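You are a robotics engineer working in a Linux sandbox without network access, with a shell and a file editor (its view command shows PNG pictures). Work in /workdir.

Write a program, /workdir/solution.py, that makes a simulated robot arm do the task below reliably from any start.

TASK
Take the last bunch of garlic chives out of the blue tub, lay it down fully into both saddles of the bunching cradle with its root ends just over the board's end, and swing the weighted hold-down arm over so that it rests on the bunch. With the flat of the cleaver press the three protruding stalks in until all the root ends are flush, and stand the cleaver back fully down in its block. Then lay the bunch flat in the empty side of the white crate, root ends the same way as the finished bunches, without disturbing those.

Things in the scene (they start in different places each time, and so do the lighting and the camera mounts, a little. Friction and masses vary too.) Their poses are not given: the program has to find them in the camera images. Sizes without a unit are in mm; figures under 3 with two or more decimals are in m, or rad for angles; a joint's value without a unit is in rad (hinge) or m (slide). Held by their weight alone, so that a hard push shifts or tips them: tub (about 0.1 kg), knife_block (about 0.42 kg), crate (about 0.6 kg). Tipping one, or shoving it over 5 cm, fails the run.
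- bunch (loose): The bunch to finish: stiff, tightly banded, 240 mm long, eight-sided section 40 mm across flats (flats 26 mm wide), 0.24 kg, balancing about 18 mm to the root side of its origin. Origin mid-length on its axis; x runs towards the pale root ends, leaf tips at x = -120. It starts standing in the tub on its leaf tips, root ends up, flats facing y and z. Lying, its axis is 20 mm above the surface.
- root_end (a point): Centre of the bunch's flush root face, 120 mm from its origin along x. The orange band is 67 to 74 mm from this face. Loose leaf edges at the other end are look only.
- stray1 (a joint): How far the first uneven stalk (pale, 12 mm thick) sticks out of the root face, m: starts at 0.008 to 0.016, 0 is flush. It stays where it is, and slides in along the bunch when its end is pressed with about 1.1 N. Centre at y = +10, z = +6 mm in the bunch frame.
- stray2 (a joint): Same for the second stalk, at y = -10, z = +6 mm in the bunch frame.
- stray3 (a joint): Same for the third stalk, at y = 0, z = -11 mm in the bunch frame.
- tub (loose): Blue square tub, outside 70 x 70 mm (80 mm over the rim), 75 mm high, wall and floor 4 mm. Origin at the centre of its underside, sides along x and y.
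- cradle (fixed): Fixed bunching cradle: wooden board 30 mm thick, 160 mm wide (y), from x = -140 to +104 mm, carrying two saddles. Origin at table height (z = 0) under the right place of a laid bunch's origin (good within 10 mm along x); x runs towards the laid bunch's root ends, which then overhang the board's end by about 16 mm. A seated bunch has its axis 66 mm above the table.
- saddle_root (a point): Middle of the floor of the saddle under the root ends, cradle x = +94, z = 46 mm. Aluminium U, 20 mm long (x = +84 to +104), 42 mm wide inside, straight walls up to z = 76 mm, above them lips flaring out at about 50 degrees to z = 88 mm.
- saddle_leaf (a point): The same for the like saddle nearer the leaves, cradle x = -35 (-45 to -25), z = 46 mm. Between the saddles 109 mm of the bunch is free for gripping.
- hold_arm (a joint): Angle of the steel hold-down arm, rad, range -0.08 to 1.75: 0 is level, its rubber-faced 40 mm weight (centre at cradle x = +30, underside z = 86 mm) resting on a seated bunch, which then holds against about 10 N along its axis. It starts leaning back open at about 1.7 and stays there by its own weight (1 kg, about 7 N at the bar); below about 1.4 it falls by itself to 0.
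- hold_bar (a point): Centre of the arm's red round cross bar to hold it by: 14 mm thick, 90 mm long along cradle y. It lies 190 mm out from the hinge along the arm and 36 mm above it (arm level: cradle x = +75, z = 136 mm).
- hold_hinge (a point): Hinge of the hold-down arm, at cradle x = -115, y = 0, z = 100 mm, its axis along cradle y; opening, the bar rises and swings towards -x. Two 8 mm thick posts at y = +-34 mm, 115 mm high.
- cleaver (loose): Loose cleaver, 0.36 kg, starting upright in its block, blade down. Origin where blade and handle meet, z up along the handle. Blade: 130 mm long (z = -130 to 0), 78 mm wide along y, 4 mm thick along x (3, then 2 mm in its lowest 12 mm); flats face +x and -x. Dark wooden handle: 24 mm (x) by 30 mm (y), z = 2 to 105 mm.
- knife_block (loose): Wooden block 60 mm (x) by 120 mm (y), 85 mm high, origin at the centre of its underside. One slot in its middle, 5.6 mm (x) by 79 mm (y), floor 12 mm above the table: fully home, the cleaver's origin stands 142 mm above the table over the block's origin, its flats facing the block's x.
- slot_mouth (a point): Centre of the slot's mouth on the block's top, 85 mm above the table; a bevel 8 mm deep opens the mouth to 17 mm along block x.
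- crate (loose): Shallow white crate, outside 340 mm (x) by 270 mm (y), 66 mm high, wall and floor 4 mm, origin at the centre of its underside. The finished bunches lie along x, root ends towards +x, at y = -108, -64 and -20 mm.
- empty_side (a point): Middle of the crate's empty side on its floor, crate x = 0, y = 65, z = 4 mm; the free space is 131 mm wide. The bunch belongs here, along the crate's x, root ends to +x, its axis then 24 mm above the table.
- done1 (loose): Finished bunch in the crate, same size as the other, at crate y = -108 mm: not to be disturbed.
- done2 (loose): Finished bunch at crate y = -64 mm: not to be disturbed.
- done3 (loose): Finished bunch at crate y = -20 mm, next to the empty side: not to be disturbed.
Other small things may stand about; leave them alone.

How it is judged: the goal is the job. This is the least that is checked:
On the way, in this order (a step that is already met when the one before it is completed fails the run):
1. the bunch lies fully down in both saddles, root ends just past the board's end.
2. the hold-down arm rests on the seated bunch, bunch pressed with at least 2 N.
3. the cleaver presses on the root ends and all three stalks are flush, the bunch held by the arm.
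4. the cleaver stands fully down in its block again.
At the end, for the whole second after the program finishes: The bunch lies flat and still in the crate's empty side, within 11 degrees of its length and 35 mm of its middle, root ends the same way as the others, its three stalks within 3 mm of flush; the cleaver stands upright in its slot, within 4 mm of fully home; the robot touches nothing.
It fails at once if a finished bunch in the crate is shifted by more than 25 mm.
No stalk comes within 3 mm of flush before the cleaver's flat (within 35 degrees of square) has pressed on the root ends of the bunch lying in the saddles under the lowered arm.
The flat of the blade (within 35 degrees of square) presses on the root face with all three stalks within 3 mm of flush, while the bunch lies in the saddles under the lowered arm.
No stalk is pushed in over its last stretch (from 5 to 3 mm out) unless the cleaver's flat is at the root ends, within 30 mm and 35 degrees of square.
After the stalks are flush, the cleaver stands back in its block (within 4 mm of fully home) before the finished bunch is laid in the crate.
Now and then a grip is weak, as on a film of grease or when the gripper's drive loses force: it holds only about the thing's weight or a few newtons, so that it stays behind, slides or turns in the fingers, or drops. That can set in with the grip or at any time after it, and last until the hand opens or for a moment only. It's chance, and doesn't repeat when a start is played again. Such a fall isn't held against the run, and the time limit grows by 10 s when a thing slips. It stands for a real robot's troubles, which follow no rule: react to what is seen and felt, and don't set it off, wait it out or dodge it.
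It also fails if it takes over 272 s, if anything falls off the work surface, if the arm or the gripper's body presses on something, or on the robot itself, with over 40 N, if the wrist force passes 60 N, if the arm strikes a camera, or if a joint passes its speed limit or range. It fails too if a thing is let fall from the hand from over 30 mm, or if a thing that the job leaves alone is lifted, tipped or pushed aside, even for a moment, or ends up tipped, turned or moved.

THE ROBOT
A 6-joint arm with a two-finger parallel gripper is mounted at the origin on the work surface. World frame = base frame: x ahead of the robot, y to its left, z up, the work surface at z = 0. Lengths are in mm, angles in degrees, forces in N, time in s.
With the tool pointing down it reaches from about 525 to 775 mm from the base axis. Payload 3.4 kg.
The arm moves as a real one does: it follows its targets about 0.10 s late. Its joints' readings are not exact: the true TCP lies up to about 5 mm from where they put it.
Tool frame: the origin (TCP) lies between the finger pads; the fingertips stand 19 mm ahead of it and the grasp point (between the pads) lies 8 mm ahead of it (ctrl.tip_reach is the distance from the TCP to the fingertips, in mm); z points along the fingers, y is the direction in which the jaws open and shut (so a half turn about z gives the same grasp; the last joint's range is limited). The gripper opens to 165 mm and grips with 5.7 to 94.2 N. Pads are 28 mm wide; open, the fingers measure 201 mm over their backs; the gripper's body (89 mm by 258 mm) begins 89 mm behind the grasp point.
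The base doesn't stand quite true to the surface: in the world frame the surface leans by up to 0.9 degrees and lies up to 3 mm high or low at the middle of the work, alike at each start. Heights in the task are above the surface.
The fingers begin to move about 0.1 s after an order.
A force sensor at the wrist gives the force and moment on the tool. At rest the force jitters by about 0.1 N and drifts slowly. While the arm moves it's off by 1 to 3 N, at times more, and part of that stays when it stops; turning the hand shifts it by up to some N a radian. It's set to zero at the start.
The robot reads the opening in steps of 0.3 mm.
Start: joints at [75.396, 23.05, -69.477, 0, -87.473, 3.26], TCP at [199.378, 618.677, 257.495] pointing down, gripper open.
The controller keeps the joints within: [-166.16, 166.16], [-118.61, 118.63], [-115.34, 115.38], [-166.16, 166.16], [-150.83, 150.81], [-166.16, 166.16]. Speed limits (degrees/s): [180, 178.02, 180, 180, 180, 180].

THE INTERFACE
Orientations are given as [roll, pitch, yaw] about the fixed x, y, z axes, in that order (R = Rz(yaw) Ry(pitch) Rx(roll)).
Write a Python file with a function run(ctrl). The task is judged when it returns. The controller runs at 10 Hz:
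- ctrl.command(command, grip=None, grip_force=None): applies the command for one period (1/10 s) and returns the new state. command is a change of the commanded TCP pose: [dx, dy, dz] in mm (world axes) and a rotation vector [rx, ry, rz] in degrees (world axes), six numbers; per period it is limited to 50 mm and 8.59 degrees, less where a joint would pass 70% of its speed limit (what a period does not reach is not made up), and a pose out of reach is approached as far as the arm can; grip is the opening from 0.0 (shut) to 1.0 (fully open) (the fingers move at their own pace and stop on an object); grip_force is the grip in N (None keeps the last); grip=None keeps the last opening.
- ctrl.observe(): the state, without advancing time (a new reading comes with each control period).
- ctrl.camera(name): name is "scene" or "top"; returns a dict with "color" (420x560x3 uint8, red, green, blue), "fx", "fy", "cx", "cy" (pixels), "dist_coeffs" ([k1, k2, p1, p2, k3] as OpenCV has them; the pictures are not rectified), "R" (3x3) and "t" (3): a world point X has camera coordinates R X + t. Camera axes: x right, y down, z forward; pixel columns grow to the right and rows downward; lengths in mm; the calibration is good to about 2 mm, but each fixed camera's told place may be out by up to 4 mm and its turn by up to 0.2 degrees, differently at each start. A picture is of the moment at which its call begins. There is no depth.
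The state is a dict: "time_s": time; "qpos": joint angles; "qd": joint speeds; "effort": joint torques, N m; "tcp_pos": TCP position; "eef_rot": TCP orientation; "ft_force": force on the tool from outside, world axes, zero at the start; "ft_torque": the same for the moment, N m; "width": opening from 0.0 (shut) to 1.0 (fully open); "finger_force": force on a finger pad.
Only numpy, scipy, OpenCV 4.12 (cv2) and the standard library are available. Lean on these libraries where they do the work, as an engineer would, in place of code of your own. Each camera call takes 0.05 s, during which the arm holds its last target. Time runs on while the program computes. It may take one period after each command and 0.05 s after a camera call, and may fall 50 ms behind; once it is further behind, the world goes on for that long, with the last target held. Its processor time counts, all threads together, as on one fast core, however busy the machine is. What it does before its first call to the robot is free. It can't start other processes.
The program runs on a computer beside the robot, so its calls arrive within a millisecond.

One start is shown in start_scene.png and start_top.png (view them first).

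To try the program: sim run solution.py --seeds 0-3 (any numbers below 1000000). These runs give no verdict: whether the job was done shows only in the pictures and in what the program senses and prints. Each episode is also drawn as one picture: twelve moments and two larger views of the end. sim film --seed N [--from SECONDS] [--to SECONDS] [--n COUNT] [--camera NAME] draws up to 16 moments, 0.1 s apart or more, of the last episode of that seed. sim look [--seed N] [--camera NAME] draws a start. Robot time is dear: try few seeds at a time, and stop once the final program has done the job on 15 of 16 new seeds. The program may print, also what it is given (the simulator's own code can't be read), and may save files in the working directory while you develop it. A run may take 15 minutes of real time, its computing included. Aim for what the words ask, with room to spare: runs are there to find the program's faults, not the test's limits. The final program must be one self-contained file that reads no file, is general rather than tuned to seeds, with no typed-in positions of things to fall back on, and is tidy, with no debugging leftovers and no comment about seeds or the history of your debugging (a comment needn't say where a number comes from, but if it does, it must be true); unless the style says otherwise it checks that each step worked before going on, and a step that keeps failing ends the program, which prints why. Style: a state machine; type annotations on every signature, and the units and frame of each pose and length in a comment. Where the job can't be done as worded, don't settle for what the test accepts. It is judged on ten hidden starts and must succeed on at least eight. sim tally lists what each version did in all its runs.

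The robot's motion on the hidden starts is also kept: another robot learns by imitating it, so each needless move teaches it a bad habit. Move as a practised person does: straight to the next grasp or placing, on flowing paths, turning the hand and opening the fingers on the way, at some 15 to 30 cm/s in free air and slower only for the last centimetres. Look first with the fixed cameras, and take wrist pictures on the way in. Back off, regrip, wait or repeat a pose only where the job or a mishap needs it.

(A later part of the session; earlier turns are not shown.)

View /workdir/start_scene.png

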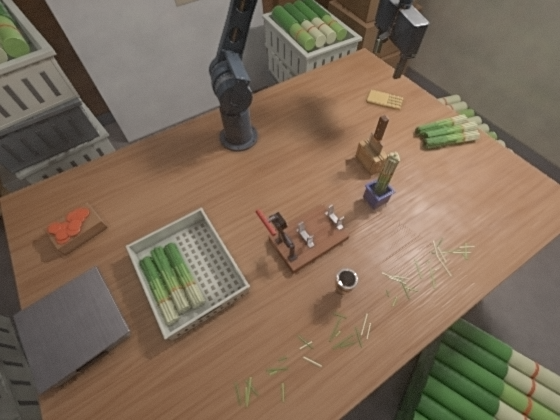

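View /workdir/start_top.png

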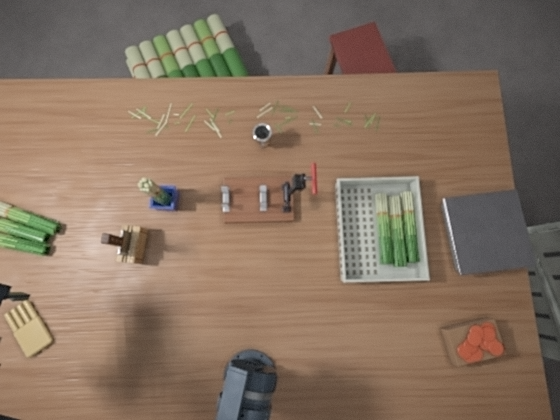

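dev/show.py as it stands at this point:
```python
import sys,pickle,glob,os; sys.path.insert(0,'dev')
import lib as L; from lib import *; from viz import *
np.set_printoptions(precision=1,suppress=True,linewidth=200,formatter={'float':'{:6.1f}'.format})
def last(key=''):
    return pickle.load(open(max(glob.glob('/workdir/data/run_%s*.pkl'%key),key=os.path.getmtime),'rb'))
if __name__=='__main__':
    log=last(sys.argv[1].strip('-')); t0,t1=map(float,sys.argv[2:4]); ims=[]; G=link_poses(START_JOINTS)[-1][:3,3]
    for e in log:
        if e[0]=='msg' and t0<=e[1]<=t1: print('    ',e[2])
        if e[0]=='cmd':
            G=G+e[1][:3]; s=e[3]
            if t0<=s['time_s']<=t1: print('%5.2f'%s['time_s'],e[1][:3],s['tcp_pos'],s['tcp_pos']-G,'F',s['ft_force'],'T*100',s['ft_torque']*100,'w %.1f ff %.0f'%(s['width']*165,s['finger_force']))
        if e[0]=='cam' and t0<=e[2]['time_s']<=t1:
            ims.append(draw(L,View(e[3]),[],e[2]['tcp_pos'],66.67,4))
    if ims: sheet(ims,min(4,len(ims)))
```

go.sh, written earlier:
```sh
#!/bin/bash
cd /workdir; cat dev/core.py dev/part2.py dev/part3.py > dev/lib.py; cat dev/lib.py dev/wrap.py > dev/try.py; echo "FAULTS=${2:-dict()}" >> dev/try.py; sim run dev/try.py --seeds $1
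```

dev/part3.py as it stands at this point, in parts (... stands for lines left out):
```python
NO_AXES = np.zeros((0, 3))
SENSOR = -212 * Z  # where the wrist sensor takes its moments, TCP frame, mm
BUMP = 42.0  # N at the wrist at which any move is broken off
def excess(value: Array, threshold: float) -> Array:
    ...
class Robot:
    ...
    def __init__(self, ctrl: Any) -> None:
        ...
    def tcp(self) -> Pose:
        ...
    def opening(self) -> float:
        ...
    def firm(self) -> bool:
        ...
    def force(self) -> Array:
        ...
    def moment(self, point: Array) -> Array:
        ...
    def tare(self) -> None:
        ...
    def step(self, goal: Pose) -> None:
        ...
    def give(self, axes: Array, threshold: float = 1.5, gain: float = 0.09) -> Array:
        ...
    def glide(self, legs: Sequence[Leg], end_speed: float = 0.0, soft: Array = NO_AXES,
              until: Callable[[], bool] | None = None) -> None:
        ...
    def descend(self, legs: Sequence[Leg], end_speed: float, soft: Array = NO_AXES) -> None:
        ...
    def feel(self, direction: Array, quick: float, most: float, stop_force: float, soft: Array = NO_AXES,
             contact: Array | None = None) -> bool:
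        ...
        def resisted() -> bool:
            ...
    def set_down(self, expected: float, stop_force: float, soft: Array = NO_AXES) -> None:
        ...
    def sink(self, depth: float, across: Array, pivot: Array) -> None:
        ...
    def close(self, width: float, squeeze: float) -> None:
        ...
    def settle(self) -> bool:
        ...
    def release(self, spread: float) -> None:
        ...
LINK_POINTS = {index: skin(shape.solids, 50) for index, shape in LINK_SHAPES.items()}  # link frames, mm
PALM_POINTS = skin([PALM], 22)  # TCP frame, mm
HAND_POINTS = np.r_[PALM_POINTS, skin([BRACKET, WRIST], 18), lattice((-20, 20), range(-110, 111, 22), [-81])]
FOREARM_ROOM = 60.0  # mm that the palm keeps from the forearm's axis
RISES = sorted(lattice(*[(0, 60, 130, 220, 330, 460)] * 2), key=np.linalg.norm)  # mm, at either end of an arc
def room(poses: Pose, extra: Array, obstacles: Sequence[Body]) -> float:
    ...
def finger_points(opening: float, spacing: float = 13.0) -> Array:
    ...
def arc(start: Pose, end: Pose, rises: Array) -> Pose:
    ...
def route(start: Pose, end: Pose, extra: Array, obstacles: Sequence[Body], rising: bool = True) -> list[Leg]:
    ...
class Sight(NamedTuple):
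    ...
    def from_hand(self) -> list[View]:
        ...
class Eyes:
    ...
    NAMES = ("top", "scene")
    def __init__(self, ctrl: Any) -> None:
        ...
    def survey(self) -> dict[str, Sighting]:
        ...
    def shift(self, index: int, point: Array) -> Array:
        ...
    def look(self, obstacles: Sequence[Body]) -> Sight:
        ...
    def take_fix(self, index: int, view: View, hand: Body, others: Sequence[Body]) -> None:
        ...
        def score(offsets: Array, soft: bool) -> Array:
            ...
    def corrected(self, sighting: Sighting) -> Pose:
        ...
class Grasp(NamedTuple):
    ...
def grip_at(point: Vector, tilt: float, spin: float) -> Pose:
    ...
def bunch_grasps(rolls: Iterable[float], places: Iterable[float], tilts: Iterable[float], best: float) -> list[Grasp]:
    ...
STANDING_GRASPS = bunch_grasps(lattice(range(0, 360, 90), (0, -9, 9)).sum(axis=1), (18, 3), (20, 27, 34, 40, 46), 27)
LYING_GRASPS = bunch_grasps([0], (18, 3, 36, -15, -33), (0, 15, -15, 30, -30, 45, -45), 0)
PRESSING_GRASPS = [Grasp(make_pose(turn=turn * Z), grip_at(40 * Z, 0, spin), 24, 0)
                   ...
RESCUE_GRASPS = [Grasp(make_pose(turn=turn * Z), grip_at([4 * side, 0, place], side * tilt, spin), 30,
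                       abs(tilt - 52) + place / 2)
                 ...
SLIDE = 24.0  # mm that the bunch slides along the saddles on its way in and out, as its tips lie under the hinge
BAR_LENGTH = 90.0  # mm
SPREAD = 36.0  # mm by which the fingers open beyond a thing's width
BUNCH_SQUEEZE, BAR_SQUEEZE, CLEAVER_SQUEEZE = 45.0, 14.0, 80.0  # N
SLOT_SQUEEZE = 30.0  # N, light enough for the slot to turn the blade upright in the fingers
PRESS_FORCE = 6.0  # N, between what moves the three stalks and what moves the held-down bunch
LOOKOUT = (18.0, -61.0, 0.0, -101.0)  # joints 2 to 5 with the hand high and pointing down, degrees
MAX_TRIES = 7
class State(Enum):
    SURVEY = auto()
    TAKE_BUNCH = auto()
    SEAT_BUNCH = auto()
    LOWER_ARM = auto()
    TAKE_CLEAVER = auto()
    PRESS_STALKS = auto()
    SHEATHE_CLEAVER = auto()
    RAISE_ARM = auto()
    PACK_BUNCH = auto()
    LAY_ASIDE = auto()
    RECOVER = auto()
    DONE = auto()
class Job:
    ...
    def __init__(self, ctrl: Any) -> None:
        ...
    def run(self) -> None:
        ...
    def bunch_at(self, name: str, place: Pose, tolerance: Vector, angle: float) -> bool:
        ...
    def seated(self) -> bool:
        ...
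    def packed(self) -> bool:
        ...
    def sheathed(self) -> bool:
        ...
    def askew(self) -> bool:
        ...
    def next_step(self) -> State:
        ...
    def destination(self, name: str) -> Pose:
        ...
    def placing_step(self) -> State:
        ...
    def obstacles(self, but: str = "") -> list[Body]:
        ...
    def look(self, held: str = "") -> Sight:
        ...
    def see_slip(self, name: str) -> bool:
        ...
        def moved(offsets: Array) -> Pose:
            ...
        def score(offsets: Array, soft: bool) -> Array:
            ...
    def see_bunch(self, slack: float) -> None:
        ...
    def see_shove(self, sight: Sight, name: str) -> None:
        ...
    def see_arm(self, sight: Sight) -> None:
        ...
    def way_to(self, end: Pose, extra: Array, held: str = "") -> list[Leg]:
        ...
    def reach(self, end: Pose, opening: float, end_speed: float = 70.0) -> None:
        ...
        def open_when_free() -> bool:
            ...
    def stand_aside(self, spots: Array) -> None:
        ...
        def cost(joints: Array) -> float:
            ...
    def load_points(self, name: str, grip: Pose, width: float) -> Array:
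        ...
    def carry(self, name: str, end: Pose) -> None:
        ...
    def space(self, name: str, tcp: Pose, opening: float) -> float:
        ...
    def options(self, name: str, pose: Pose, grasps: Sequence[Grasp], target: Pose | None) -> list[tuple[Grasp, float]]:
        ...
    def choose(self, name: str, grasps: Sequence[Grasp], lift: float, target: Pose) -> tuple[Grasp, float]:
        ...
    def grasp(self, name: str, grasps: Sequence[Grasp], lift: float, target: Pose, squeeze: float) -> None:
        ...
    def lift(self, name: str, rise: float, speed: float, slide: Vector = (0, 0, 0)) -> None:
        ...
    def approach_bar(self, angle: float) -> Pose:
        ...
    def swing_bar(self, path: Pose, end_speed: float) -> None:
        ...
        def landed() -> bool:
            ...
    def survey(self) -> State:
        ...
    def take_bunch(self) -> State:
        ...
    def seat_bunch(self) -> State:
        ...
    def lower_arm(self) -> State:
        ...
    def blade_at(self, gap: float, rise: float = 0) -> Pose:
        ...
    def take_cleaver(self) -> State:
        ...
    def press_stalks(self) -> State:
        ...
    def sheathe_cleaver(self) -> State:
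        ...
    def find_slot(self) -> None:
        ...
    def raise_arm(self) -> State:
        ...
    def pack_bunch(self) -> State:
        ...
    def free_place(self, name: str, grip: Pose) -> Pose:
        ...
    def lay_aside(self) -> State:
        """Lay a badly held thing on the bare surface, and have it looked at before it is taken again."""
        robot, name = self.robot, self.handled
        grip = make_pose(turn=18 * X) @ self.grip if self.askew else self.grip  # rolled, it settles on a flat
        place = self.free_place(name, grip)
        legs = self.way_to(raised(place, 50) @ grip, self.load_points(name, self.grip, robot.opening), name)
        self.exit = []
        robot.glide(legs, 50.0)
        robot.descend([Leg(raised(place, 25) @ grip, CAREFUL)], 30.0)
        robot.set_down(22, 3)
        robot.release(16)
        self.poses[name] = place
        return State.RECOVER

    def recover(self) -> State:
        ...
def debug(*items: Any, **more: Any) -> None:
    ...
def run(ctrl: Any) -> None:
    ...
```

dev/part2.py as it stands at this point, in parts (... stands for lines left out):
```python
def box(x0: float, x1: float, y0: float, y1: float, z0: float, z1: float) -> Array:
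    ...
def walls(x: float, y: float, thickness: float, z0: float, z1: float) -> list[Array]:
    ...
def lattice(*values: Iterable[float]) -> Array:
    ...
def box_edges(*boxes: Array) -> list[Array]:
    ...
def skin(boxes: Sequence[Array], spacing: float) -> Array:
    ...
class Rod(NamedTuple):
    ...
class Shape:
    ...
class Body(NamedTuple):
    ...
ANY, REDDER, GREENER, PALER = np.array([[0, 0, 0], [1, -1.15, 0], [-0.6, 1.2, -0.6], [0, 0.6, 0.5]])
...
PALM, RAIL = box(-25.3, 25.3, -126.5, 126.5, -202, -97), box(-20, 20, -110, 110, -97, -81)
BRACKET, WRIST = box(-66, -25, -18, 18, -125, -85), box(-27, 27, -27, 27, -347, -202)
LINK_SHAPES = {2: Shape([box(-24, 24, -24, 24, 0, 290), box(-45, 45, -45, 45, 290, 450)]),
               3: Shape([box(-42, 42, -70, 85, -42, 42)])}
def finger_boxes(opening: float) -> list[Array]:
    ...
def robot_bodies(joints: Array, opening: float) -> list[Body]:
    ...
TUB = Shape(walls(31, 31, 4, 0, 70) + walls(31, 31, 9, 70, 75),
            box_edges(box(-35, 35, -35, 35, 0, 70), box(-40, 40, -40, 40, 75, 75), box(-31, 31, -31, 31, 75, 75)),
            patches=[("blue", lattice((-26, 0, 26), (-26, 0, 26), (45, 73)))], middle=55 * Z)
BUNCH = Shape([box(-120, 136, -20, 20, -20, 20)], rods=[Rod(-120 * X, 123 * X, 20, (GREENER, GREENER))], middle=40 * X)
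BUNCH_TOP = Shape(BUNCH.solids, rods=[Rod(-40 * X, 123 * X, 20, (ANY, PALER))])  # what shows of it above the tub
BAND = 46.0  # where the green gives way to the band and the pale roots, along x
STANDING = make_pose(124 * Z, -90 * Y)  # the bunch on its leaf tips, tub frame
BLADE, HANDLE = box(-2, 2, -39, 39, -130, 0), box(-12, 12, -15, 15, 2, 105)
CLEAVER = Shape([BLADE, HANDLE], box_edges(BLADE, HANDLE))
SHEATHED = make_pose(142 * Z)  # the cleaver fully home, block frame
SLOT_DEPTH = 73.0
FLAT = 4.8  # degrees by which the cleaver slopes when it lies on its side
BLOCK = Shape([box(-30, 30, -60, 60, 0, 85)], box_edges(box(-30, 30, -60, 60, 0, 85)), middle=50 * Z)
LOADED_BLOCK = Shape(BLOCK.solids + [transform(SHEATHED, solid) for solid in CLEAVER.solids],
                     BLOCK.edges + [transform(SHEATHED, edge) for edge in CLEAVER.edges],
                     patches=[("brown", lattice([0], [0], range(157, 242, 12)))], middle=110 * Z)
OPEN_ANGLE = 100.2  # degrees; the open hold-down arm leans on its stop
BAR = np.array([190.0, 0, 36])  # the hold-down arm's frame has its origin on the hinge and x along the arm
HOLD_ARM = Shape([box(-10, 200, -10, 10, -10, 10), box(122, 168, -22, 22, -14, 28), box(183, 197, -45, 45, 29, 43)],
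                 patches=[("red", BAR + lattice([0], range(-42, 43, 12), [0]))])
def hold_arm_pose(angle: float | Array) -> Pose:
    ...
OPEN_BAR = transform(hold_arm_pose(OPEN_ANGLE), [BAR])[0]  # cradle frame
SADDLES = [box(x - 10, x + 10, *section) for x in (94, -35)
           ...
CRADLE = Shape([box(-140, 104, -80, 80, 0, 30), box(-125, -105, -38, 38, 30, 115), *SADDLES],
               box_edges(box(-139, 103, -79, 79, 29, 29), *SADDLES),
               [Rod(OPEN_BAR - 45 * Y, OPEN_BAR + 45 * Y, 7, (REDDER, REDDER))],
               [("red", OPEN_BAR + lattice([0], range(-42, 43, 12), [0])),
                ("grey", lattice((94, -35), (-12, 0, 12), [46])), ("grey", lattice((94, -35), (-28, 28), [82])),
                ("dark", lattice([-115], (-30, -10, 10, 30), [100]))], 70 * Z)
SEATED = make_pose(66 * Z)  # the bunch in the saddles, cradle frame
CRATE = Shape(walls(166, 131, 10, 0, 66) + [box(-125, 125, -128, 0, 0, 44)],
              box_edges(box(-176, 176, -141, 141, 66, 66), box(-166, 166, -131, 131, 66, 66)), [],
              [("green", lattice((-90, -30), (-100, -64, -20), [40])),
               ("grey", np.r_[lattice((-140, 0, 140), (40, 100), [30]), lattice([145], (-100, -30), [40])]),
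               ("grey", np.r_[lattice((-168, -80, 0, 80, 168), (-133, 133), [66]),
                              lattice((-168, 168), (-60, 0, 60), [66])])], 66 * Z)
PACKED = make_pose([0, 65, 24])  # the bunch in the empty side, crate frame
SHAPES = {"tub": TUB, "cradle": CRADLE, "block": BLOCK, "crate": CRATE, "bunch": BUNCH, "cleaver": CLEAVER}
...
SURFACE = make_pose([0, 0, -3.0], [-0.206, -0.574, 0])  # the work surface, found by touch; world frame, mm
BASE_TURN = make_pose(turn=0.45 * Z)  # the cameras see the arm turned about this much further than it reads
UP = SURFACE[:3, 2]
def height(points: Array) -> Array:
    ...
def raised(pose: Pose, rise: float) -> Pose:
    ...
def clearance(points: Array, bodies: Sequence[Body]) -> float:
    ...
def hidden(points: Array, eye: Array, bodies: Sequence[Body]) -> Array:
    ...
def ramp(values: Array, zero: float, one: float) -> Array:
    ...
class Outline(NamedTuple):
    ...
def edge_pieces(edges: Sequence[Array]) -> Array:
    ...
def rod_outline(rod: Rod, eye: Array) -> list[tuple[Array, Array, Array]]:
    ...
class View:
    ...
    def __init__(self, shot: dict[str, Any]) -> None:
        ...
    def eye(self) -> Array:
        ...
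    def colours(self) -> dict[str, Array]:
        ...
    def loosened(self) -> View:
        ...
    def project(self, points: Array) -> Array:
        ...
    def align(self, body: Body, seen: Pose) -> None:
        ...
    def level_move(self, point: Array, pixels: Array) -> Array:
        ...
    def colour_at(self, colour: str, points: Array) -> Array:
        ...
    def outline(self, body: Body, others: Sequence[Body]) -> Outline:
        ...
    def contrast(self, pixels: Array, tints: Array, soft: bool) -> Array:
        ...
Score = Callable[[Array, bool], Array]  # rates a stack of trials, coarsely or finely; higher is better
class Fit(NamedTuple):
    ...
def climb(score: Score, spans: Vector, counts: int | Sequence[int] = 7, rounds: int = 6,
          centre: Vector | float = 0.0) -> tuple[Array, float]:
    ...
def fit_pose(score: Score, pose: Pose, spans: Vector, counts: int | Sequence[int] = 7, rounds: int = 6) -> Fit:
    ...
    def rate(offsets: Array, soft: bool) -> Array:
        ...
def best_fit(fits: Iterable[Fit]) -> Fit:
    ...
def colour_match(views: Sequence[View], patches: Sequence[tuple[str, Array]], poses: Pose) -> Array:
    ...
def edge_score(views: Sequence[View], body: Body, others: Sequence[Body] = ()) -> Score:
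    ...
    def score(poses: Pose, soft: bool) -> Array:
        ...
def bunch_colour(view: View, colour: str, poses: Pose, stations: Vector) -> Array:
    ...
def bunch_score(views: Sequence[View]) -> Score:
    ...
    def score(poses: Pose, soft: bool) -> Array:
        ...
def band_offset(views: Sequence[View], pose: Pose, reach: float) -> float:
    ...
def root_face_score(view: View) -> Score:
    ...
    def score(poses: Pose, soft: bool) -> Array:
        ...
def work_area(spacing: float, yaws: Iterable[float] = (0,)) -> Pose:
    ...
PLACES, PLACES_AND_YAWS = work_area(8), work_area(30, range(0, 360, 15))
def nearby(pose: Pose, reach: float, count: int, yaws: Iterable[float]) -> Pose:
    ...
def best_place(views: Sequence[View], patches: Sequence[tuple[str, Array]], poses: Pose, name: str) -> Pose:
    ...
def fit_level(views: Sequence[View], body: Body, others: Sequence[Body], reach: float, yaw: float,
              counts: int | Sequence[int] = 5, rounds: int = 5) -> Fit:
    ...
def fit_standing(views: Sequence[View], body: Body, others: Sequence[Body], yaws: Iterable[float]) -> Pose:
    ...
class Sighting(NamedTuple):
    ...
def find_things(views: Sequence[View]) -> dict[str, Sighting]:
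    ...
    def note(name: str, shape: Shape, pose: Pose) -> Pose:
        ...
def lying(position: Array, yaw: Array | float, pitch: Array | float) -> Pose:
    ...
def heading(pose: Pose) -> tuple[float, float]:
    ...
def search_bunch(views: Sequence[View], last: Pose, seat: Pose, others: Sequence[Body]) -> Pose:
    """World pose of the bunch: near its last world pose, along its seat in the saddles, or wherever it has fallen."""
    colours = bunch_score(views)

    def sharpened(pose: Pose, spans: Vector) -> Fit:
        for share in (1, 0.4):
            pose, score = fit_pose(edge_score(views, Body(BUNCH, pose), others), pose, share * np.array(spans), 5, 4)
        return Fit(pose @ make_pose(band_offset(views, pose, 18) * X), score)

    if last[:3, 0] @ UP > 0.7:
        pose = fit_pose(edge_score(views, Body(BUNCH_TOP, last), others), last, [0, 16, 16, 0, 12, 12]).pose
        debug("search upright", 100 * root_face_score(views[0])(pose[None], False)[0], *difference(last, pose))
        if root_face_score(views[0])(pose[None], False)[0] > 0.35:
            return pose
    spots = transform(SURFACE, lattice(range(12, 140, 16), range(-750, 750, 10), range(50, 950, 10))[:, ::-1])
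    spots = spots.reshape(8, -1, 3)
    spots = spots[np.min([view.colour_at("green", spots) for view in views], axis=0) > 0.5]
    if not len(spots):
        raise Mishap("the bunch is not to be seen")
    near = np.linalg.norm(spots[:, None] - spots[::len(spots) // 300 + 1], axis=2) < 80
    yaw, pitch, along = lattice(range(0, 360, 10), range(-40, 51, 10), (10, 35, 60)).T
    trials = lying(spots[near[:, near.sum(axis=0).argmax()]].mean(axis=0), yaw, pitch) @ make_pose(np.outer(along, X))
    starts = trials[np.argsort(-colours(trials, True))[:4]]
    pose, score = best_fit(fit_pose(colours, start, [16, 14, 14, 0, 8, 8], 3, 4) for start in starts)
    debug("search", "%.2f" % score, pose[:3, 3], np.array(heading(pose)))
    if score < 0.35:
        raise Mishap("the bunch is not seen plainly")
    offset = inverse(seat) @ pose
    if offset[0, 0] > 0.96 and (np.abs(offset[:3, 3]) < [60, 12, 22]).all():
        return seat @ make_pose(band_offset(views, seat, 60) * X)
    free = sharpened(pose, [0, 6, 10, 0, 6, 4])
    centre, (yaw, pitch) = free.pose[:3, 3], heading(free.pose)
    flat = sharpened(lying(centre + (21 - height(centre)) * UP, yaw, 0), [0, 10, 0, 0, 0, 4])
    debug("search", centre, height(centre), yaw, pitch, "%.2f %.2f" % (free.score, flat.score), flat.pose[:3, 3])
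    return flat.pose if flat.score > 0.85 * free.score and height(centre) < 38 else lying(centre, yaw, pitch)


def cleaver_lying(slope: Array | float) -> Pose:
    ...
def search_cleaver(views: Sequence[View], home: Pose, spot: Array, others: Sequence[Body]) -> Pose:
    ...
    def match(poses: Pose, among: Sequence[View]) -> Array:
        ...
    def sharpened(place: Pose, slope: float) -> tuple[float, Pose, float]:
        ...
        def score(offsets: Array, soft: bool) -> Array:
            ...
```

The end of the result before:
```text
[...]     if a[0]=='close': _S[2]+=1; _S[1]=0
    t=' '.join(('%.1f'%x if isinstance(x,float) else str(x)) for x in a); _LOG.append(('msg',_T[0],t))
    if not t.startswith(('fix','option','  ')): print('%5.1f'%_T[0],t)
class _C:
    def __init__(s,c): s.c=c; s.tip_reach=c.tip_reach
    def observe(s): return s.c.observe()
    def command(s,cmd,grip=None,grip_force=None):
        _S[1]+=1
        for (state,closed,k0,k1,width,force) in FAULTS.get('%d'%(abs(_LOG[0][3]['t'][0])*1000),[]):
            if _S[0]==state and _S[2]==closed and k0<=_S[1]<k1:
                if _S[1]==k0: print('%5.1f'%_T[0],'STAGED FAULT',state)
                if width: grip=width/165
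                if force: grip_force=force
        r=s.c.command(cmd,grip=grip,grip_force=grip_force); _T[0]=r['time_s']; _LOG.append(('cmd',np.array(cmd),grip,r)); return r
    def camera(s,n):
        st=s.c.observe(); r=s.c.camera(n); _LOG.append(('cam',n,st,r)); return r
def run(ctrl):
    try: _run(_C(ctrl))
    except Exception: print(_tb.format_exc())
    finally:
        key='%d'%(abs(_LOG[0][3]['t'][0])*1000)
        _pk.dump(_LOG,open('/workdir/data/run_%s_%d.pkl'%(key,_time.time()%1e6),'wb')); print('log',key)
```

```bash
cd /workdir && sed -n '605,680p' dev/part3.py; echo ------; sed -n 280,302p dev/part2.py
```

```bash
cd /workdir && python3 dev/show.py 81043 13.5 20.4; sim tally | tail -30
```

```text
        """The grasp and opening (mm) to lift a thing by `lift` mm and bring it to a world pose, or at least lift it."""
        for goal in (target, None):
            for grasp, opening in self.options(name, self.poses[name], grasps, goal)[:8]:
                pick, load = self.poses[name] @ grasp.turn @ grasp.grip, self.load_points(name, grasp.grip, grasp.width)
                onward = goal is None or route(raised(pick, lift), raised(goal @ grasp.grip, 60), load, self.obstacles(name))
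                if onward and self.way_to(raised(pick, 0.85 * lift), finger_points(opening)):
                    debug("choice", grasp.cost, opening, goal is None)
                    return grasp, opening
        raise Abort(f"there is no way to take hold of the {name} where it is")

    def grasp(self, name: str, grasps: Sequence[Grasp], lift: float, target: Pose, squeeze: float) -> None:
        """Close the hand with a force (N) on a thing that is to be lifted by `lift` mm and brought to a world pose."""
        robot = self.robot
        grasp, opening = self.choose(name, grasps, lift, target)
        self.reach(raised(self.poses[name] @ grasp.turn @ grasp.grip, 0.85 * lift), opening)
        self.look()
        self.handled, self.grip = name, grasp.grip
        self.sightings.pop(name, None)
        self.poses[name] = self.poses[name] @ grasp.turn
        pick = self.poses[name] @ self.grip
        if clearance(transform(pick, finger_points(opening)), self.obstacles(name)) > 14:
            robot.glide([Leg(pick, 200)])
        else:
            robot.descend([Leg(raised(pick, 12), 150)], 30.0)
            robot.feel(-UP, 12, 12, 6)
        robot.close(grasp.width, squeeze)
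        self.grip = inverse(self.poses[name]) @ shifted(robot.tcp, (self.poses[name] @ self.grip - robot.tcp)[:3, 3]
                                                        @ np.outer(pick[:3, 1], pick[:3, 1]))

    def lift(self, name: str, rise: float, speed: float, slide: Vector = (0, 0, 0)) -> None:
        """Slide the gripped thing (world frame, mm) and start raising it by `rise` mm.

        If it does not come along as it should, it is put back and gripped afresh.
        """
        robot, grip, width = self.robot, self.grip, self.robot.held_width
        rest, base = robot.goal, shifted(robot.goal, slide)
        legs, soft = ([Leg(base, 55, 4)], base[:3, 1][None]) if np.any(slide) else ([], NO_AXES)
        for _ in range(3):
            robot.glide([*legs, Leg(raised(base, rise - 25), speed)], min(speed, 110.0), soft, lambda: not robot.firm)
            if robot.firm and not self.see_slip(name):
                self.exit = [Leg(raised(robot.goal, 25), FAST, 10)]
                return
            print(f"The {name} did not come along; gripping it again.")
            self.grip, back = grip, (robot.goal - rest)[:3, 3] @ UP
            down = raised(robot.goal, -back)
            robot.settle()
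            robot.tare()
            robot.feel(-UP, back, back, 7)
            robot.release(16)
            robot.glide([Leg(down, CAREFUL)])
            robot.close(width, robot.squeeze)
        raise Mishap(f"the {name} does not come along")

    def approach_bar(self, angle: float) -> Pose:
        """Bring the hand over the hold-down arm's bar; the world TCP poses that swing it to an angle in degrees."""
        bars = transform(hold_arm_pose(np.linspace(self.arm_angle, angle, 16)), [BAR])[:, 0] - 4 * Z
        here = solve_joints(self.robot.goal[None])
        paths = [self.poses["cradle"] @ np.array([grip_at(bar, 0, spin) for bar in bars]) for spin in (0, 180)]
        path = min(paths, key=lambda poses: np.linalg.norm(solve_joints(poses[:1]) - here))
        self.reach(raised(path[0], 40), BAR_LENGTH + 30, 110.0)
        return path

    def swing_bar(self, path: Pose, end_speed: float) -> None:
        """Take the bar by its ends and lead it along world TCP poses, ending at a speed in mm/s or when it lands."""
        robot, self.handled = self.robot, "arm"
        robot.glide([Leg(path[0], 150)])
        robot.close(BAR_LENGTH, BAR_SQUEEZE)
        path = shifted(path, (robot.tcp - path[0])[:3, 3])

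        def landed() -> bool:
            return height(path[-1, :3, 3]) < height(robot.goal[:3, 3]) < 190 and robot.force @ UP > 10

        legs = [Leg(pose, min(45 * count, 135)) for count, pose in enumerate(path[1:], 1)]
        robot.glide(legs, end_speed, np.eye(3), landed)

    # The states.
------
                ends = self.project(transform(body.pose, [line[0, 0], line[0, 2], line[0, 0] + inward]))
                side = np.sign(np.linalg.det(ends[1:] - ends[0]))
                pieces, tints = np.r_[pieces, line], np.r_[tints, np.tile(side * tint, (len(line), 1))]
        points = transform(body.pose, pieces.reshape(-1, 3))
        outside = (np.abs(self.project(points) - self.centre) > self.centre - 10).any(axis=1)
        seen = ~(outside | hidden(points, eye, others)).reshape(-1, 3).any(axis=1)
        return Outline(pieces[seen].reshape(-1, 3), tints[seen])

    def contrast(self, pixels: Array, tints: Array, soft: bool) -> Array:
        """Mean edge strength across an outline laid on the sharp or softened picture (trials x points x 2)."""
        if not pixels.size:
            return np.zeros(len(pixels))
        slopes = [cv2.remap(slope, pixels.astype(np.float32), None, cv2.INTER_LINEAR if soft else cv2.INTER_CUBIC)
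                  for slope in (self.soft_slopes if soft else self.slopes)]
        right, down = ((slope[:, 0::3] + slope[:, 1::3] + slope[:, 2::3]) / 3 for slope in slopes)
        along = pixels[:, 2::3] - pixels[:, 0::3]
        length = np.linalg.norm(along, axis=-1) + 1e-6
        step = (down * along[..., :1] - right * along[..., 1:]) / length[..., None]
        tinted = (step * tints).sum(axis=-1)
        strength = np.where(tints.any(axis=1), 1.5 * tinted / np.sqrt(np.abs(tinted) + 2),
                            np.sqrt(np.linalg.norm(step, axis=-1) + 2) - 2)
        return (length * strength).sum(axis=1) / (length.sum(axis=1) + 20)
```

```text
13.56 [   5.8  -18.1  -15.3] [ 529.0  288.8  359.0] [  -7.0   20.5   14.6] F [  -4.6   -3.8   -0.3] T*100 [  -5.6   12.3   -7.2] w 75.5 ff 0
13.66 [   6.3  -19.6  -16.9] [ 534.8  271.1  344.0] [  -7.5   22.4   16.5] F [  -5.1   -4.1   -0.7] T*100 [  -6.4   11.1   -6.6] w 76.0 ff 0
13.76 [   6.2  -19.5  -17.1] [ 540.9  251.7  327.3] [  -7.5   22.5   16.8] F [  -3.7   -4.4   -0.2] T*100 [  -8.8   10.2   -6.8] w 76.0 ff 0
13.86 [   6.2  -19.3  -17.3] [ 547.1  232.3  310.2] [  -7.5   22.3   16.9] F [  -4.5   -3.2   -1.0] T*100 [  -9.2   11.3   -7.0] w 76.0 ff 0
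13.96 [   6.1  -19.1  -17.5] [ 553.3  213.1  292.8] [  -7.5   22.3   17.1] F [  -5.0   -3.1   -0.5] T*100 [  -9.5   10.9   -6.9] w 76.0 ff 0
14.06 [   6.1  -18.9  -17.7] [ 559.4  194.1  275.3] [  -7.4   22.2   17.3] F [  -4.9   -3.6    0.1] T*100 [  -9.0   10.1   -7.6] w 76.0 ff 0
14.16 [   6.0  -18.6  -18.1] [ 565.5  175.4  258.8] [  -7.3   22.1   18.9] F [  -5.3   -2.8    0.1] T*100 [ -10.3   11.6   -7.8] w 76.0 ff 0
14.26 [   5.8  -18.2  -18.3] [ 571.8  157.0  244.0] [  -6.8   21.9   22.4] F [  -5.6   -4.0    1.0] T*100 [ -10.2   11.9   -7.6] w 76.0 ff 0
14.36 [   5.2  -16.3  -17.3] [ 577.9  139.3  227.7] [  -5.9   20.5   23.4] F [  -4.4   -4.0   -0.3] T*100 [ -13.5   12.3   -8.6] w 76.0 ff 0
14.46 [   4.5  -14.0  -15.9] [ 583.2  123.2  210.5] [  -5.1   18.3   22.0] F [  -4.8   -4.0   -0.6] T*100 [ -12.4   11.6   -7.9] w 76.0 ff 0
14.56 [   3.8  -11.6  -14.4] [ 587.8  109.3  194.4] [  -4.3   16.0   20.3] F [  -4.3   -2.6   -1.0] T*100 [ -11.4   12.4   -8.1] w 76.0 ff 0
14.66 [   3.0   -9.2  -12.9] [ 591.8   97.1  178.5] [  -3.2   13.1   17.3] F [  -5.2   -2.9   -0.5] T*100 [ -12.4   10.9   -7.6] w 76.0 ff 0
14.76 [   2.2   -6.7  -11.4] [ 594.8   87.1  163.2] [  -2.5    9.7   13.6] F [  -4.3   -3.2   -0.0] T*100 [ -13.4   10.4   -7.8] w 76.0 ff 0
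14.86 [   1.4   -4.1   -9.8] [ 596.8   79.8  150.2] [  -1.8    6.5   10.4] F [  -3.8   -2.8    0.5] T*100 [ -10.5   11.0   -7.8] w 76.0 ff 0
14.96 [   0.6   -1.6   -7.8] [ 598.3   74.5  139.9] [  -0.9    2.8    7.8] F [  -4.3   -4.0    0.2] T*100 [ -13.5   10.8   -8.1] w 76.0 ff 0
     fix top [597.1  74.6 259.8] [0.9 1.7] 3.1 59
     fix scene [597.5  73.4 255.6] [-0.   0.5] 3.7 97
       corrected [3.8 1.9 0. ] [-1.6  1.3 -0. ]
       corrected [1.  1.4 0. ] [-0.8  2.7 -0. ]
       corrected [1.  1.9 0. ] [-0.7  3.3 -0. ]
       corrected [0.9 2.1 0. ] [-0.4  2.4 -0. ]
       corrected [0.9 2.1 0. ] [-0.4  2.4 -0. ]
15.16 [   0.1   -0.0   -9.2] [ 599.2   72.1  130.2] [  -0.1    0.4    7.4] F [  -4.4   -2.8    1.0] T*100 [  -9.7   12.6   -7.6] w 76.0 ff 0
15.26 [   0.1   -0.0  -13.3] [ 600.4   72.1  123.0] [   1.0    0.5   13.5] F [  -4.0   -3.1    0.9] T*100 [  -8.5   10.0   -7.1] w 76.0 ff 0
15.36 [   0.1   -0.0  -11.8] [ 600.0   72.0  109.8] [   0.4    0.5   12.1] F [  -4.2   -3.2    0.4] T*100 [  -8.7   11.5   -8.0] w 76.0 ff 0
15.46 [   0.1   -0.0   -9.2] [ 599.1   71.9   97.1] [  -0.5    0.3    8.5] F [  -4.5   -2.6   -0.7] T*100 [  -8.6   12.8   -7.6] w 76.0 ff 0
15.56 [   0.1   -0.0   -6.4] [ 599.0   71.8   87.6] [  -0.7    0.3    5.5] F [  -5.0   -3.2   -0.4] T*100 [  -9.0   11.8   -7.8] w 76.0 ff 0
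15.66 [   0.0   -0.0   -3.2] [ 599.2   71.8   81.6] [  -0.5    0.3    2.7] F [  -5.1   -3.6   -0.3] T*100 [  -9.0   11.0   -7.8] w 76.0 ff 0
15.76 [   0.0   -0.0   -2.2] [ 599.5   71.8   78.6] [  -0.3    0.3    1.8] F [  -4.6   -3.2   -0.2] T*100 [  -9.2   11.6   -8.0] w 76.0 ff 0
15.86 [   0.0    0.0    0.0] [ 599.7   71.8   77.0] [  -0.0    0.3    0.2] F [  -4.6   -2.8   -0.0] T*100 [  -8.6   12.3   -7.6] w 76.0 ff 0
15.96 [   0.0    0.0    0.0] [ 599.8   71.8   76.8] [  -0.0    0.3    0.0] F [  -4.7   -3.0    0.3] T*100 [  -9.1   11.3   -7.3] w 59.8 ff 0
16.06 [   0.0    0.0    0.0] [ 601.0   71.4   76.8] [   1.2   -0.0    0.0] F [   0.7   -3.6   -3.0] T*100 [  -6.9 -104.6  -18.2] w 43.9 ff 45
16.16 [   1.2   -0.1    0.0] [ 601.0   71.0   76.8] [   0.0   -0.4    0.0] F [  -3.2   -2.9   -0.6] T*100 [  -1.7  -23.4  -14.3] w 43.7 ff 45
     close 43.7 44.9 [ 1.4  0.4 -0.4]
16.26 [  -0.0    0.0    2.7] [ 601.0   70.8   76.3] [   0.1   -0.6   -3.1] F [   1.9   -2.0    3.6] T*100 [  14.9 -118.1  -18.7] w 43.7 ff 45
16.36 [   0.1    0.0    7.9] [ 601.0   70.8   76.5] [   0.0   -0.7  -10.9] F [   1.0   -2.9   -1.5] T*100 [  -4.8  -99.7  -16.1] w 43.7 ff 45
16.46 [  -0.0    0.0   10.3] [ 600.5   70.6   79.1] [  -0.5   -0.8  -18.6] F [   6.1   -4.1   -6.2] T*100 [ -29.5 -238.3  -14.0] w 43.7 ff 45
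16.56 [   0.2    0.0   10.3] [ 598.6   70.3   86.9] [  -2.6   -1.1  -21.1] F [  -3.2   -2.8   -2.8] T*100 [  -5.1   -2.0   -7.3] w 43.7 ff 45
16.66 [  -0.2    0.0   10.3] [ 596.5   69.9   97.6] [  -4.5   -1.6  -20.7] F [  -4.6   -2.4   -2.9] T*100 [ -10.0   16.3   -7.3] w 43.7 ff 45
     fix top [597.   70.8 217.6] [0.8 1.9] 3.1 59
     fix scene [597.6  70.9 224.6] [-0.2  0.3] 3.8 97
       corrected [4.4 1.8 0. ] [-1.4  1.4 -0. ]
       corrected [1.8 1.5 0. ] [-0.6  2.8 -0. ]
       corrected [1.5 1.9 0. ] [-0.7  3.5 -0. ]
       corrected [1.3 2.2 0. ] [-0.3  2.5 -0. ]
       corrected [1.3 2.2 0. ] [-0.3  2.5 -0. ]
     inhand bunch 2.25 +0.01 [-1.2 -4.7  7.1] False
     == LAY_ASIDE
17.03 [  -0.1    0.0   12.9] [ 599.8   70.5  118.4] [  -1.0   -1.1  -12.8] F [  -4.4   -2.9   -5.3] T*100 [ -11.6   11.7   -7.8] w 43.7 ff 45
17.13 [   0.3    0.0   15.4] [ 599.4   70.4  129.8] [  -1.7   -1.2  -16.9] F [  -4.9   -2.7   -3.7] T*100 [ -12.2   16.3   -8.1] w 43.7 ff 45
17.23 [   5.7   -0.1   10.4] [ 601.8   70.8  146.5] [  -5.0   -0.7  -10.6] F [  -4.9   -3.8   -1.8] T*100 [ -12.5   20.5   -7.0] w 43.7 ff 45
17.33 [  12.8   -0.3    4.6] [ 608.9   71.4  163.2] [ -10.7    0.2    1.6] F [  -5.7   -2.9   -1.0] T*100 [  -6.8   25.8   -6.5] w 43.7 ff 45
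17.43 [  18.1   -0.4   -1.0] [ 622.3   70.3  171.5] [ -15.4   -0.4   10.8] F [  -6.0   -3.6   -1.2] T*100 [  -8.7   18.6   -7.5] w 43.7 ff 45
17.53 [  21.9   -0.6   -6.0] [ 640.3   69.3  171.1] [ -19.3   -0.8   16.5] F [  -5.8   -2.5   -2.8] T*100 [  -9.7    9.1   -7.1] w 43.7 ff 45
17.63 [  20.5   -0.5   -8.8] [ 661.7   68.8  165.0] [ -18.5   -0.8   19.2] F [  -3.8   -3.8   -2.8] T*100 [ -10.8  -11.7   -6.2] w 43.7 ff 45
17.73 [  17.5   -0.5   -9.9] [ 682.3   68.2  155.3] [ -15.4   -1.0   19.4] F [  -2.9   -3.3   -2.6] T*100 [ -10.4  -25.0   -6.8] w 43.7 ff 45
17.83 [  14.6   -0.4  -10.3] [ 699.9   67.6  144.7] [ -12.4   -1.2   19.1] F [  -2.9   -3.7   -3.8] T*100 [ -11.2  -33.4   -6.1] w 43.7 ff 45
17.93 [  11.6   -0.3  -10.3] [ 714.5   67.1  134.2] [  -9.4   -1.3   18.9] F [  -2.5   -3.2   -2.4] T*100 [ -10.9  -39.0   -5.7] w 43.7 ff 45
18.03 [   8.6   -0.2  -10.1] [ 726.2   66.9  123.8] [  -6.3   -1.3   18.6] F [  -2.5   -3.7   -2.1] T*100 [ -11.2  -44.7   -4.3] w 43.7 ff 45
18.13 [   5.6   -0.2   -9.4] [ 734.8   66.6  113.5] [  -3.2   -1.4   17.7] F [  -3.9   -3.3   -3.5] T*100 [ -12.0  -47.8   -4.7] w 43.7 ff 45
18.23 [   2.7   -0.1   -8.0] [ 740.4   66.5  103.9] [  -0.3   -1.5   16.2] F [  -3.3   -3.3   -2.2] T*100 [ -12.7  -45.1   -9.3] w 43.7 ff 45
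18.33 [   0.9   -0.0   -5.9] [ 743.3   66.6   95.7] [   1.7   -1.4   13.9] F [  -4.2   -3.5   -2.6] T*100 [ -14.8  -44.4   -8.8] w 43.7 ff 45
18.43 [   0.1   -0.0   -6.7] [ 742.8   67.2   88.2] [   1.1   -0.7   13.1] F [  -4.2   -3.3   -3.2] T*100 [ -13.6  -45.1   -5.2] w 43.7 ff 45
18.53 [   0.1   -0.0   -8.0] [ 742.5   67.4   83.0] [   0.7   -0.4   15.9] F [  -4.9   -3.0   -0.4] T*100 [ -20.5  -12.6  -17.9] w 43.7 ff 45
18.63 [   0.1   -0.0   -6.3] [ 743.5   67.7   73.8] [   1.6   -0.1   13.0] F [  -3.3   -3.4   -2.6] T*100 [ -13.3  -42.2  -10.5] w 43.7 ff 45
18.73 [   0.0   -0.0   -4.0] [ 742.4   67.7   64.4] [   0.5   -0.1    7.6] F [  -4.5   -3.3   -3.0] T*100 [ -14.2  -34.4  -13.2] w 43.7 ff 45
18.83 [   0.0   -0.0   -3.0] [ 741.9   67.6   58.2] [  -0.1   -0.2    4.4] F [  -3.5   -3.1   -2.1] T*100 [ -14.8  -37.9  -11.1] w 43.7 ff 45
18.93 [   0.0   -0.0   -3.0] [ 741.9   67.7   54.4] [  -0.1   -0.2    3.6] F [  -4.5   -3.2   -1.8] T*100 [ -15.5  -35.0  -12.2] w 43.7 ff 45
19.03 [   0.0   -0.0   -3.0] [ 742.0   67.7   51.3] [   0.0   -0.1    3.4] F [  -3.3   -3.3   -2.9] T*100 [ -12.0  -49.1   -5.5] w 43.7 ff 45
19.13 [   0.0   -0.0   -3.0] [ 742.2   67.7   48.1] [   0.2   -0.0    3.3] F [  -2.7   -3.6   -2.8] T*100 [ -12.7  -47.7   -3.7] w 43.7 ff 45
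19.23 [   0.0   -0.0   -3.0] [ 742.2   67.7   44.9] [   0.1   -0.1    3.1] F [  -3.7   -3.4   -2.3] T*100 [ -13.8  -47.7   -4.4] w 43.7 ff 45
19.33 [   0.0   -0.0   -3.0] [ 742.1   67.8   41.8] [   0.0   -0.0    3.0] F [  -3.4   -3.6   -2.7] T*100 [ -13.5  -48.1   -4.6] w 43.7 ff 45
19.43 [   0.0   -0.0   -2.0] [ 742.1   67.7   38.8] [  -0.0   -0.1    2.0] F [  -3.7   -3.6   -2.9] T*100 [ -13.4  -48.3   -3.4] w 43.7 ff 45
19.53 [   0.0   -0.0   -1.0] [ 742.0   67.7   36.7] [  -0.1   -0.1    0.9] F [  -3.8   -3.1   -3.0] T*100 [ -13.2  -48.3   -4.6] w 43.7 ff 45
19.63 [   0.0   -0.0   -1.0] [ 742.1   67.8   35.6] [  -0.1    0.0    0.8] F [  -3.8   -3.3   -2.6] T*100 [ -12.8  -47.2   -4.6] w 43.7 ff 45
19.73 [   0.0   -0.0   -1.0] [ 742.2   67.7   34.8] [   0.0   -0.0    1.0] F [  -3.6   -3.2   -2.6] T*100 [ -12.3  -48.3   -4.6] w 43.7 ff 45
19.83 [   0.0   -0.0   -1.0] [ 742.2   67.7   33.9] [   0.1   -0.0    1.1] F [  -3.9   -3.0    1.1] T*100 [ -12.3  -33.5   -4.4] w 43.7 ff 48
19.93 [   0.0    0.0    0.0] [ 742.2   67.7   33.9] [   0.1   -0.0    1.1] F [  -4.0   -3.3    2.3] T*100 [ -12.5  -23.3   -4.0] w 43.7 ff 48
20.03 [   0.0    0.0    0.0] [ 742.2   67.7   33.9] [   0.1    0.0    1.1] F [  -3.9   -3.2    2.3] T*100 [ -12.7  -23.5   -4.7] w 43.7 ff 48
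20.13 [   0.0    0.0    0.0] [ 738.5   67.6   35.6] [  -3.6   -0.1    2.8] F [ -34.1    0.1   47.7] T*100 [  56.0  854.5  -22.3] w 55.5 ff 23
versions 1-5: 26 runs
version 6, dev/try.py: 1 runs, on seeds 1; peak wrist force 61 N, highest fall 0 mm, largest shift of a thing to be left alone 0 mm
version 7, dev/try.py: 1 runs, on seeds 1; peak wrist force 24 N, highest fall 0 mm, largest shift of a thing to be left alone 0 mm
version 8, dev/try.py: 6 runs, on seeds 2-7; peak wrist force 50 N, highest fall 0 mm, largest shift of a thing to be left alone 0 mm
version 9, dev/try.py: 7 runs, on seeds 3,5-6,8-11; peak wrist force 28 N, highest fall 0 mm, largest shift of a thing to be left alone 0 mm
version 10, dev/try.py: 3 runs, on seeds 0,8,10; peak wrist force 23 N, highest fall 0 mm, largest shift of a thing to be left alone 0 mm
version 11, dev/try.py: 3 runs, on seeds 0,10,12; peak wrist force 37 N, highest fall 0 mm, largest shift of a thing to be left alone 0 mm
version 12, dev/try.py: 3 runs, on seeds 0,10,12; peak wrist force 31 N, highest fall 116 mm, largest shift of a thing to be left alone 16 mm
version 13, dev/try.py: 4 runs, on seeds 0-1,3,10; peak wrist force 33 N, highest fall 132 mm, largest shift of a thing to be left alone 0 mm
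version 14, dev/try.py: 4 runs, on seeds 0,2,4-5; peak wrist force 26 N, highest fall 120 mm, largest shift of a thing to be left alone 0 mm
version 15, dev/try.py: 4 runs, on seeds 0,2-3,5; peak wrist force 26 N, highest fall 160 mm, largest shift of a thing to be left alone 11 mm
version 16, dev/try.py: 4 runs, on seeds 5-7,9; peak wrist force 36 N, highest fall 114 mm, largest shift of a thing to be left alone 4 mm
version 17, dev/try.py: 2 runs, on seeds 6-7; peak wrist force 60 N, highest fall 107 mm, largest shift of a thing to be left alone 0 mm
The program as it stands hasn't run.
```

```bash
cd /workdir && cat dev/ed.py && python3 - <<'E'
import sys; sys.path.insert(0,'dev')
from ed import edit
edit('dev/part3.py',[("""        robot.set_down(22, 3)
        robot.release(16)
""","""        robot.set_down(22, 3)
        if self.askew:  # the lower finger must not open into the surface
            robot.glide([Leg(raised(robot.goal, 7))])
        robot.release(16)
""")])
edit('dev/part2.py',[("""    return flat.pose if flat.score > 0.85 * free.score and height(centre) < 38 else lying(centre, yaw, pitch)
""","""    return flat.pose if flat.score > (0.85 if height(centre) < 38 else 1) * free.score else lying(centre, yaw, pitch)
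""")])
E
dev/go.sh 7 "{'81043':[('SEAT_BUNCH1',0,20,22,46,0)]}"
```

```text
def edit(path,pairs):
    s=open(path).read()
    for a,b in pairs:
        if isinstance(a,tuple):
            i=s.index(a[0]); j=s.index(a[1],i) if a[1] else len(s); s=s[:i]+b+s[j:]
        else:
            assert s.count(a)==1,(s.count(a),a); s=s.replace(a,b)
    open(path,'w').write(s)
seed 7: ran (73.25 s, 2.85 s of it while the program computed)
  peaks (forces smoothed over 0.04 s; joint_speed as a share of its limit): {'wrist_N': 33.16, 'joint_speed': 0.44}
  printed:
      0.0 == SURVEY
      0.0 == TAKE_BUNCH
      0.0 choice 0.0 76.0 False
      6.3 close 39.8 44.7 [ 0.9 -1.3  3.8]
      7.0 inhand bunch 0.76 +0.00 [ 4.4 -3.   0. ] False
      7.0 == SEAT_BUNCH
      9.0 STAGED FAULT SEAT_BUNCH1
      9.3 inhand bunch 1.26 +0.84 [ 0.1 27.3 -8.7] True
    SEAT_BUNCH: the thing slipped out of the fingers
      9.5 == RECOVER
     12.5 see_shove tub 2.78 +-0.00 [-0.3  1.4 -0. ] [0. 0. 0.]
     12.5 see_shove block 1.56 +-0.00 [ 0.3 -0.1  0. ] [-0.   0.   0.3]
     12.5 see_shove crate 3.10 +-0.00 [0. 0. 0.] [0. 0. 0.]
     12.5 search upright 0.0 [-0.8 -8.8  0. ] [10.5 -9.9  0.1]
     12.5 search 0.87 [598.1  54.2  81. ] [83.2  2.6]
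     12.5 band 31.631779
     12.5 == TAKE_BUNCH
     12.5 choice 0.0 76.0 False
     16.2 close 43.7 44.9 [ 1.8  0.3 -0.2]
     16.7 inhand bunch 2.28 +0.01 [-1.2 -4.7  7.1] False
     16.7 == LAY_ASIDE
     20.5 == RECOVER
     23.4 see_shove tub 2.98 +-0.00 [-0.2  1.1 -0. ] [0. 0. 0.]
     23.4 see_shove block 1.57 +-0.00 [1.  0.4 0. ] [-0.  0.  1.]
     23.4 see_shove crate 3.13 +0.00 [-2.6 -0.1 -0. ] [0. 0. 0.]
     23.4 search 0.87 [727.3  48.7  25.5] [90.   1.9]
     23.4 band 35.95986
     23.4 band 36.17498
     23.4 search [727.6  45.7  23.6] 19.5 90.0 -3.3 2.62 2.59 [727.9  46.7  25.1]
     23.4 == TAKE_BUNCH
     23.4 choice 33.0 58.0 False
     27.8 close 39.8 44.9 [-0.2  0.7 -0.3]
     28.3 inhand bunch 2.38 +-0.00 [3.4 0.  0. ] False
     28.3 == SEAT_BUNCH
     29.6 inhand bunch 2.52 +0.00 [2.6 0.  1.6] False
     31.3 sunk [23.9 -0.6  5.4] [ 0.1  0.1 -0.5] [1.8 0.3 0.9]
     32.3 slid 3.0 -0.7 1.3 [-1.5 10.8 10.1]
     32.5 == LOWER_ARM
     34.2 band 42.194695
     34.2 see_bunch 0.64 0.0
     35.3 close 89.8 14.0 [-6.6  4.1  4.5]
     38.8 lowered True -0.4 [-0.2 -5.6  2.6]
     39.0 == TAKE_CLEAVER
     39.0 choice 0 60.0 False
     42.8 close 23.6 80.0 [-0.4 -0.5  1. ]
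    The cleaver did not come along; gripping it again.
     44.4 close 23.6 80.0 [-0.1 -0.2  3. ]
     45.5 inhand cleaver 2.78 +0.01 [ 0.   0.8 -0.9] False
     45.5 drawn 41.7
     45.5 == PRESS_STALKS
     47.2 inhand cleaver 1.97 +0.03 [ 0.  -5.3 -3.4] False
     49.3 pressed True 1.1 -8.3
     49.3 == SHEATHE_CLEAVER
     51.2 inhand cleaver 2.98 +-0.00 [-2.1  1.9  0. ] False
     52.4 entered 59.5 [ 0.1 -1.1 -0.2]
     53.8 home 1.3 [-2.5 -3.1  9.2]
     54.0 == RAISE_ARM
     57.6 close 89.8 14.0 [ 0.1 -0.4  0. ]
     61.0 == TAKE_BUNCH
     61.0 choice 0.0 76.0 False
     64.1 close 39.8 45.0 [-0.4  0.4  0. ]
     64.9 inhand bunch 2.50 +-0.00 [1.2 0.1 1.5] False
     64.9 == PACK_BUNCH
     68.8 inhand bunch 1.22 +-0.00 [-0.8  0.   0.8] False
     70.6 packed [ 0.3 -0.3  0.1]
     71.8 band 16.822672
     71.8 see_bunch 0.34 -6.0
    log 81043
seed 7 drawn, picture: /workdir/pics/film_69_7.png
1 run
```

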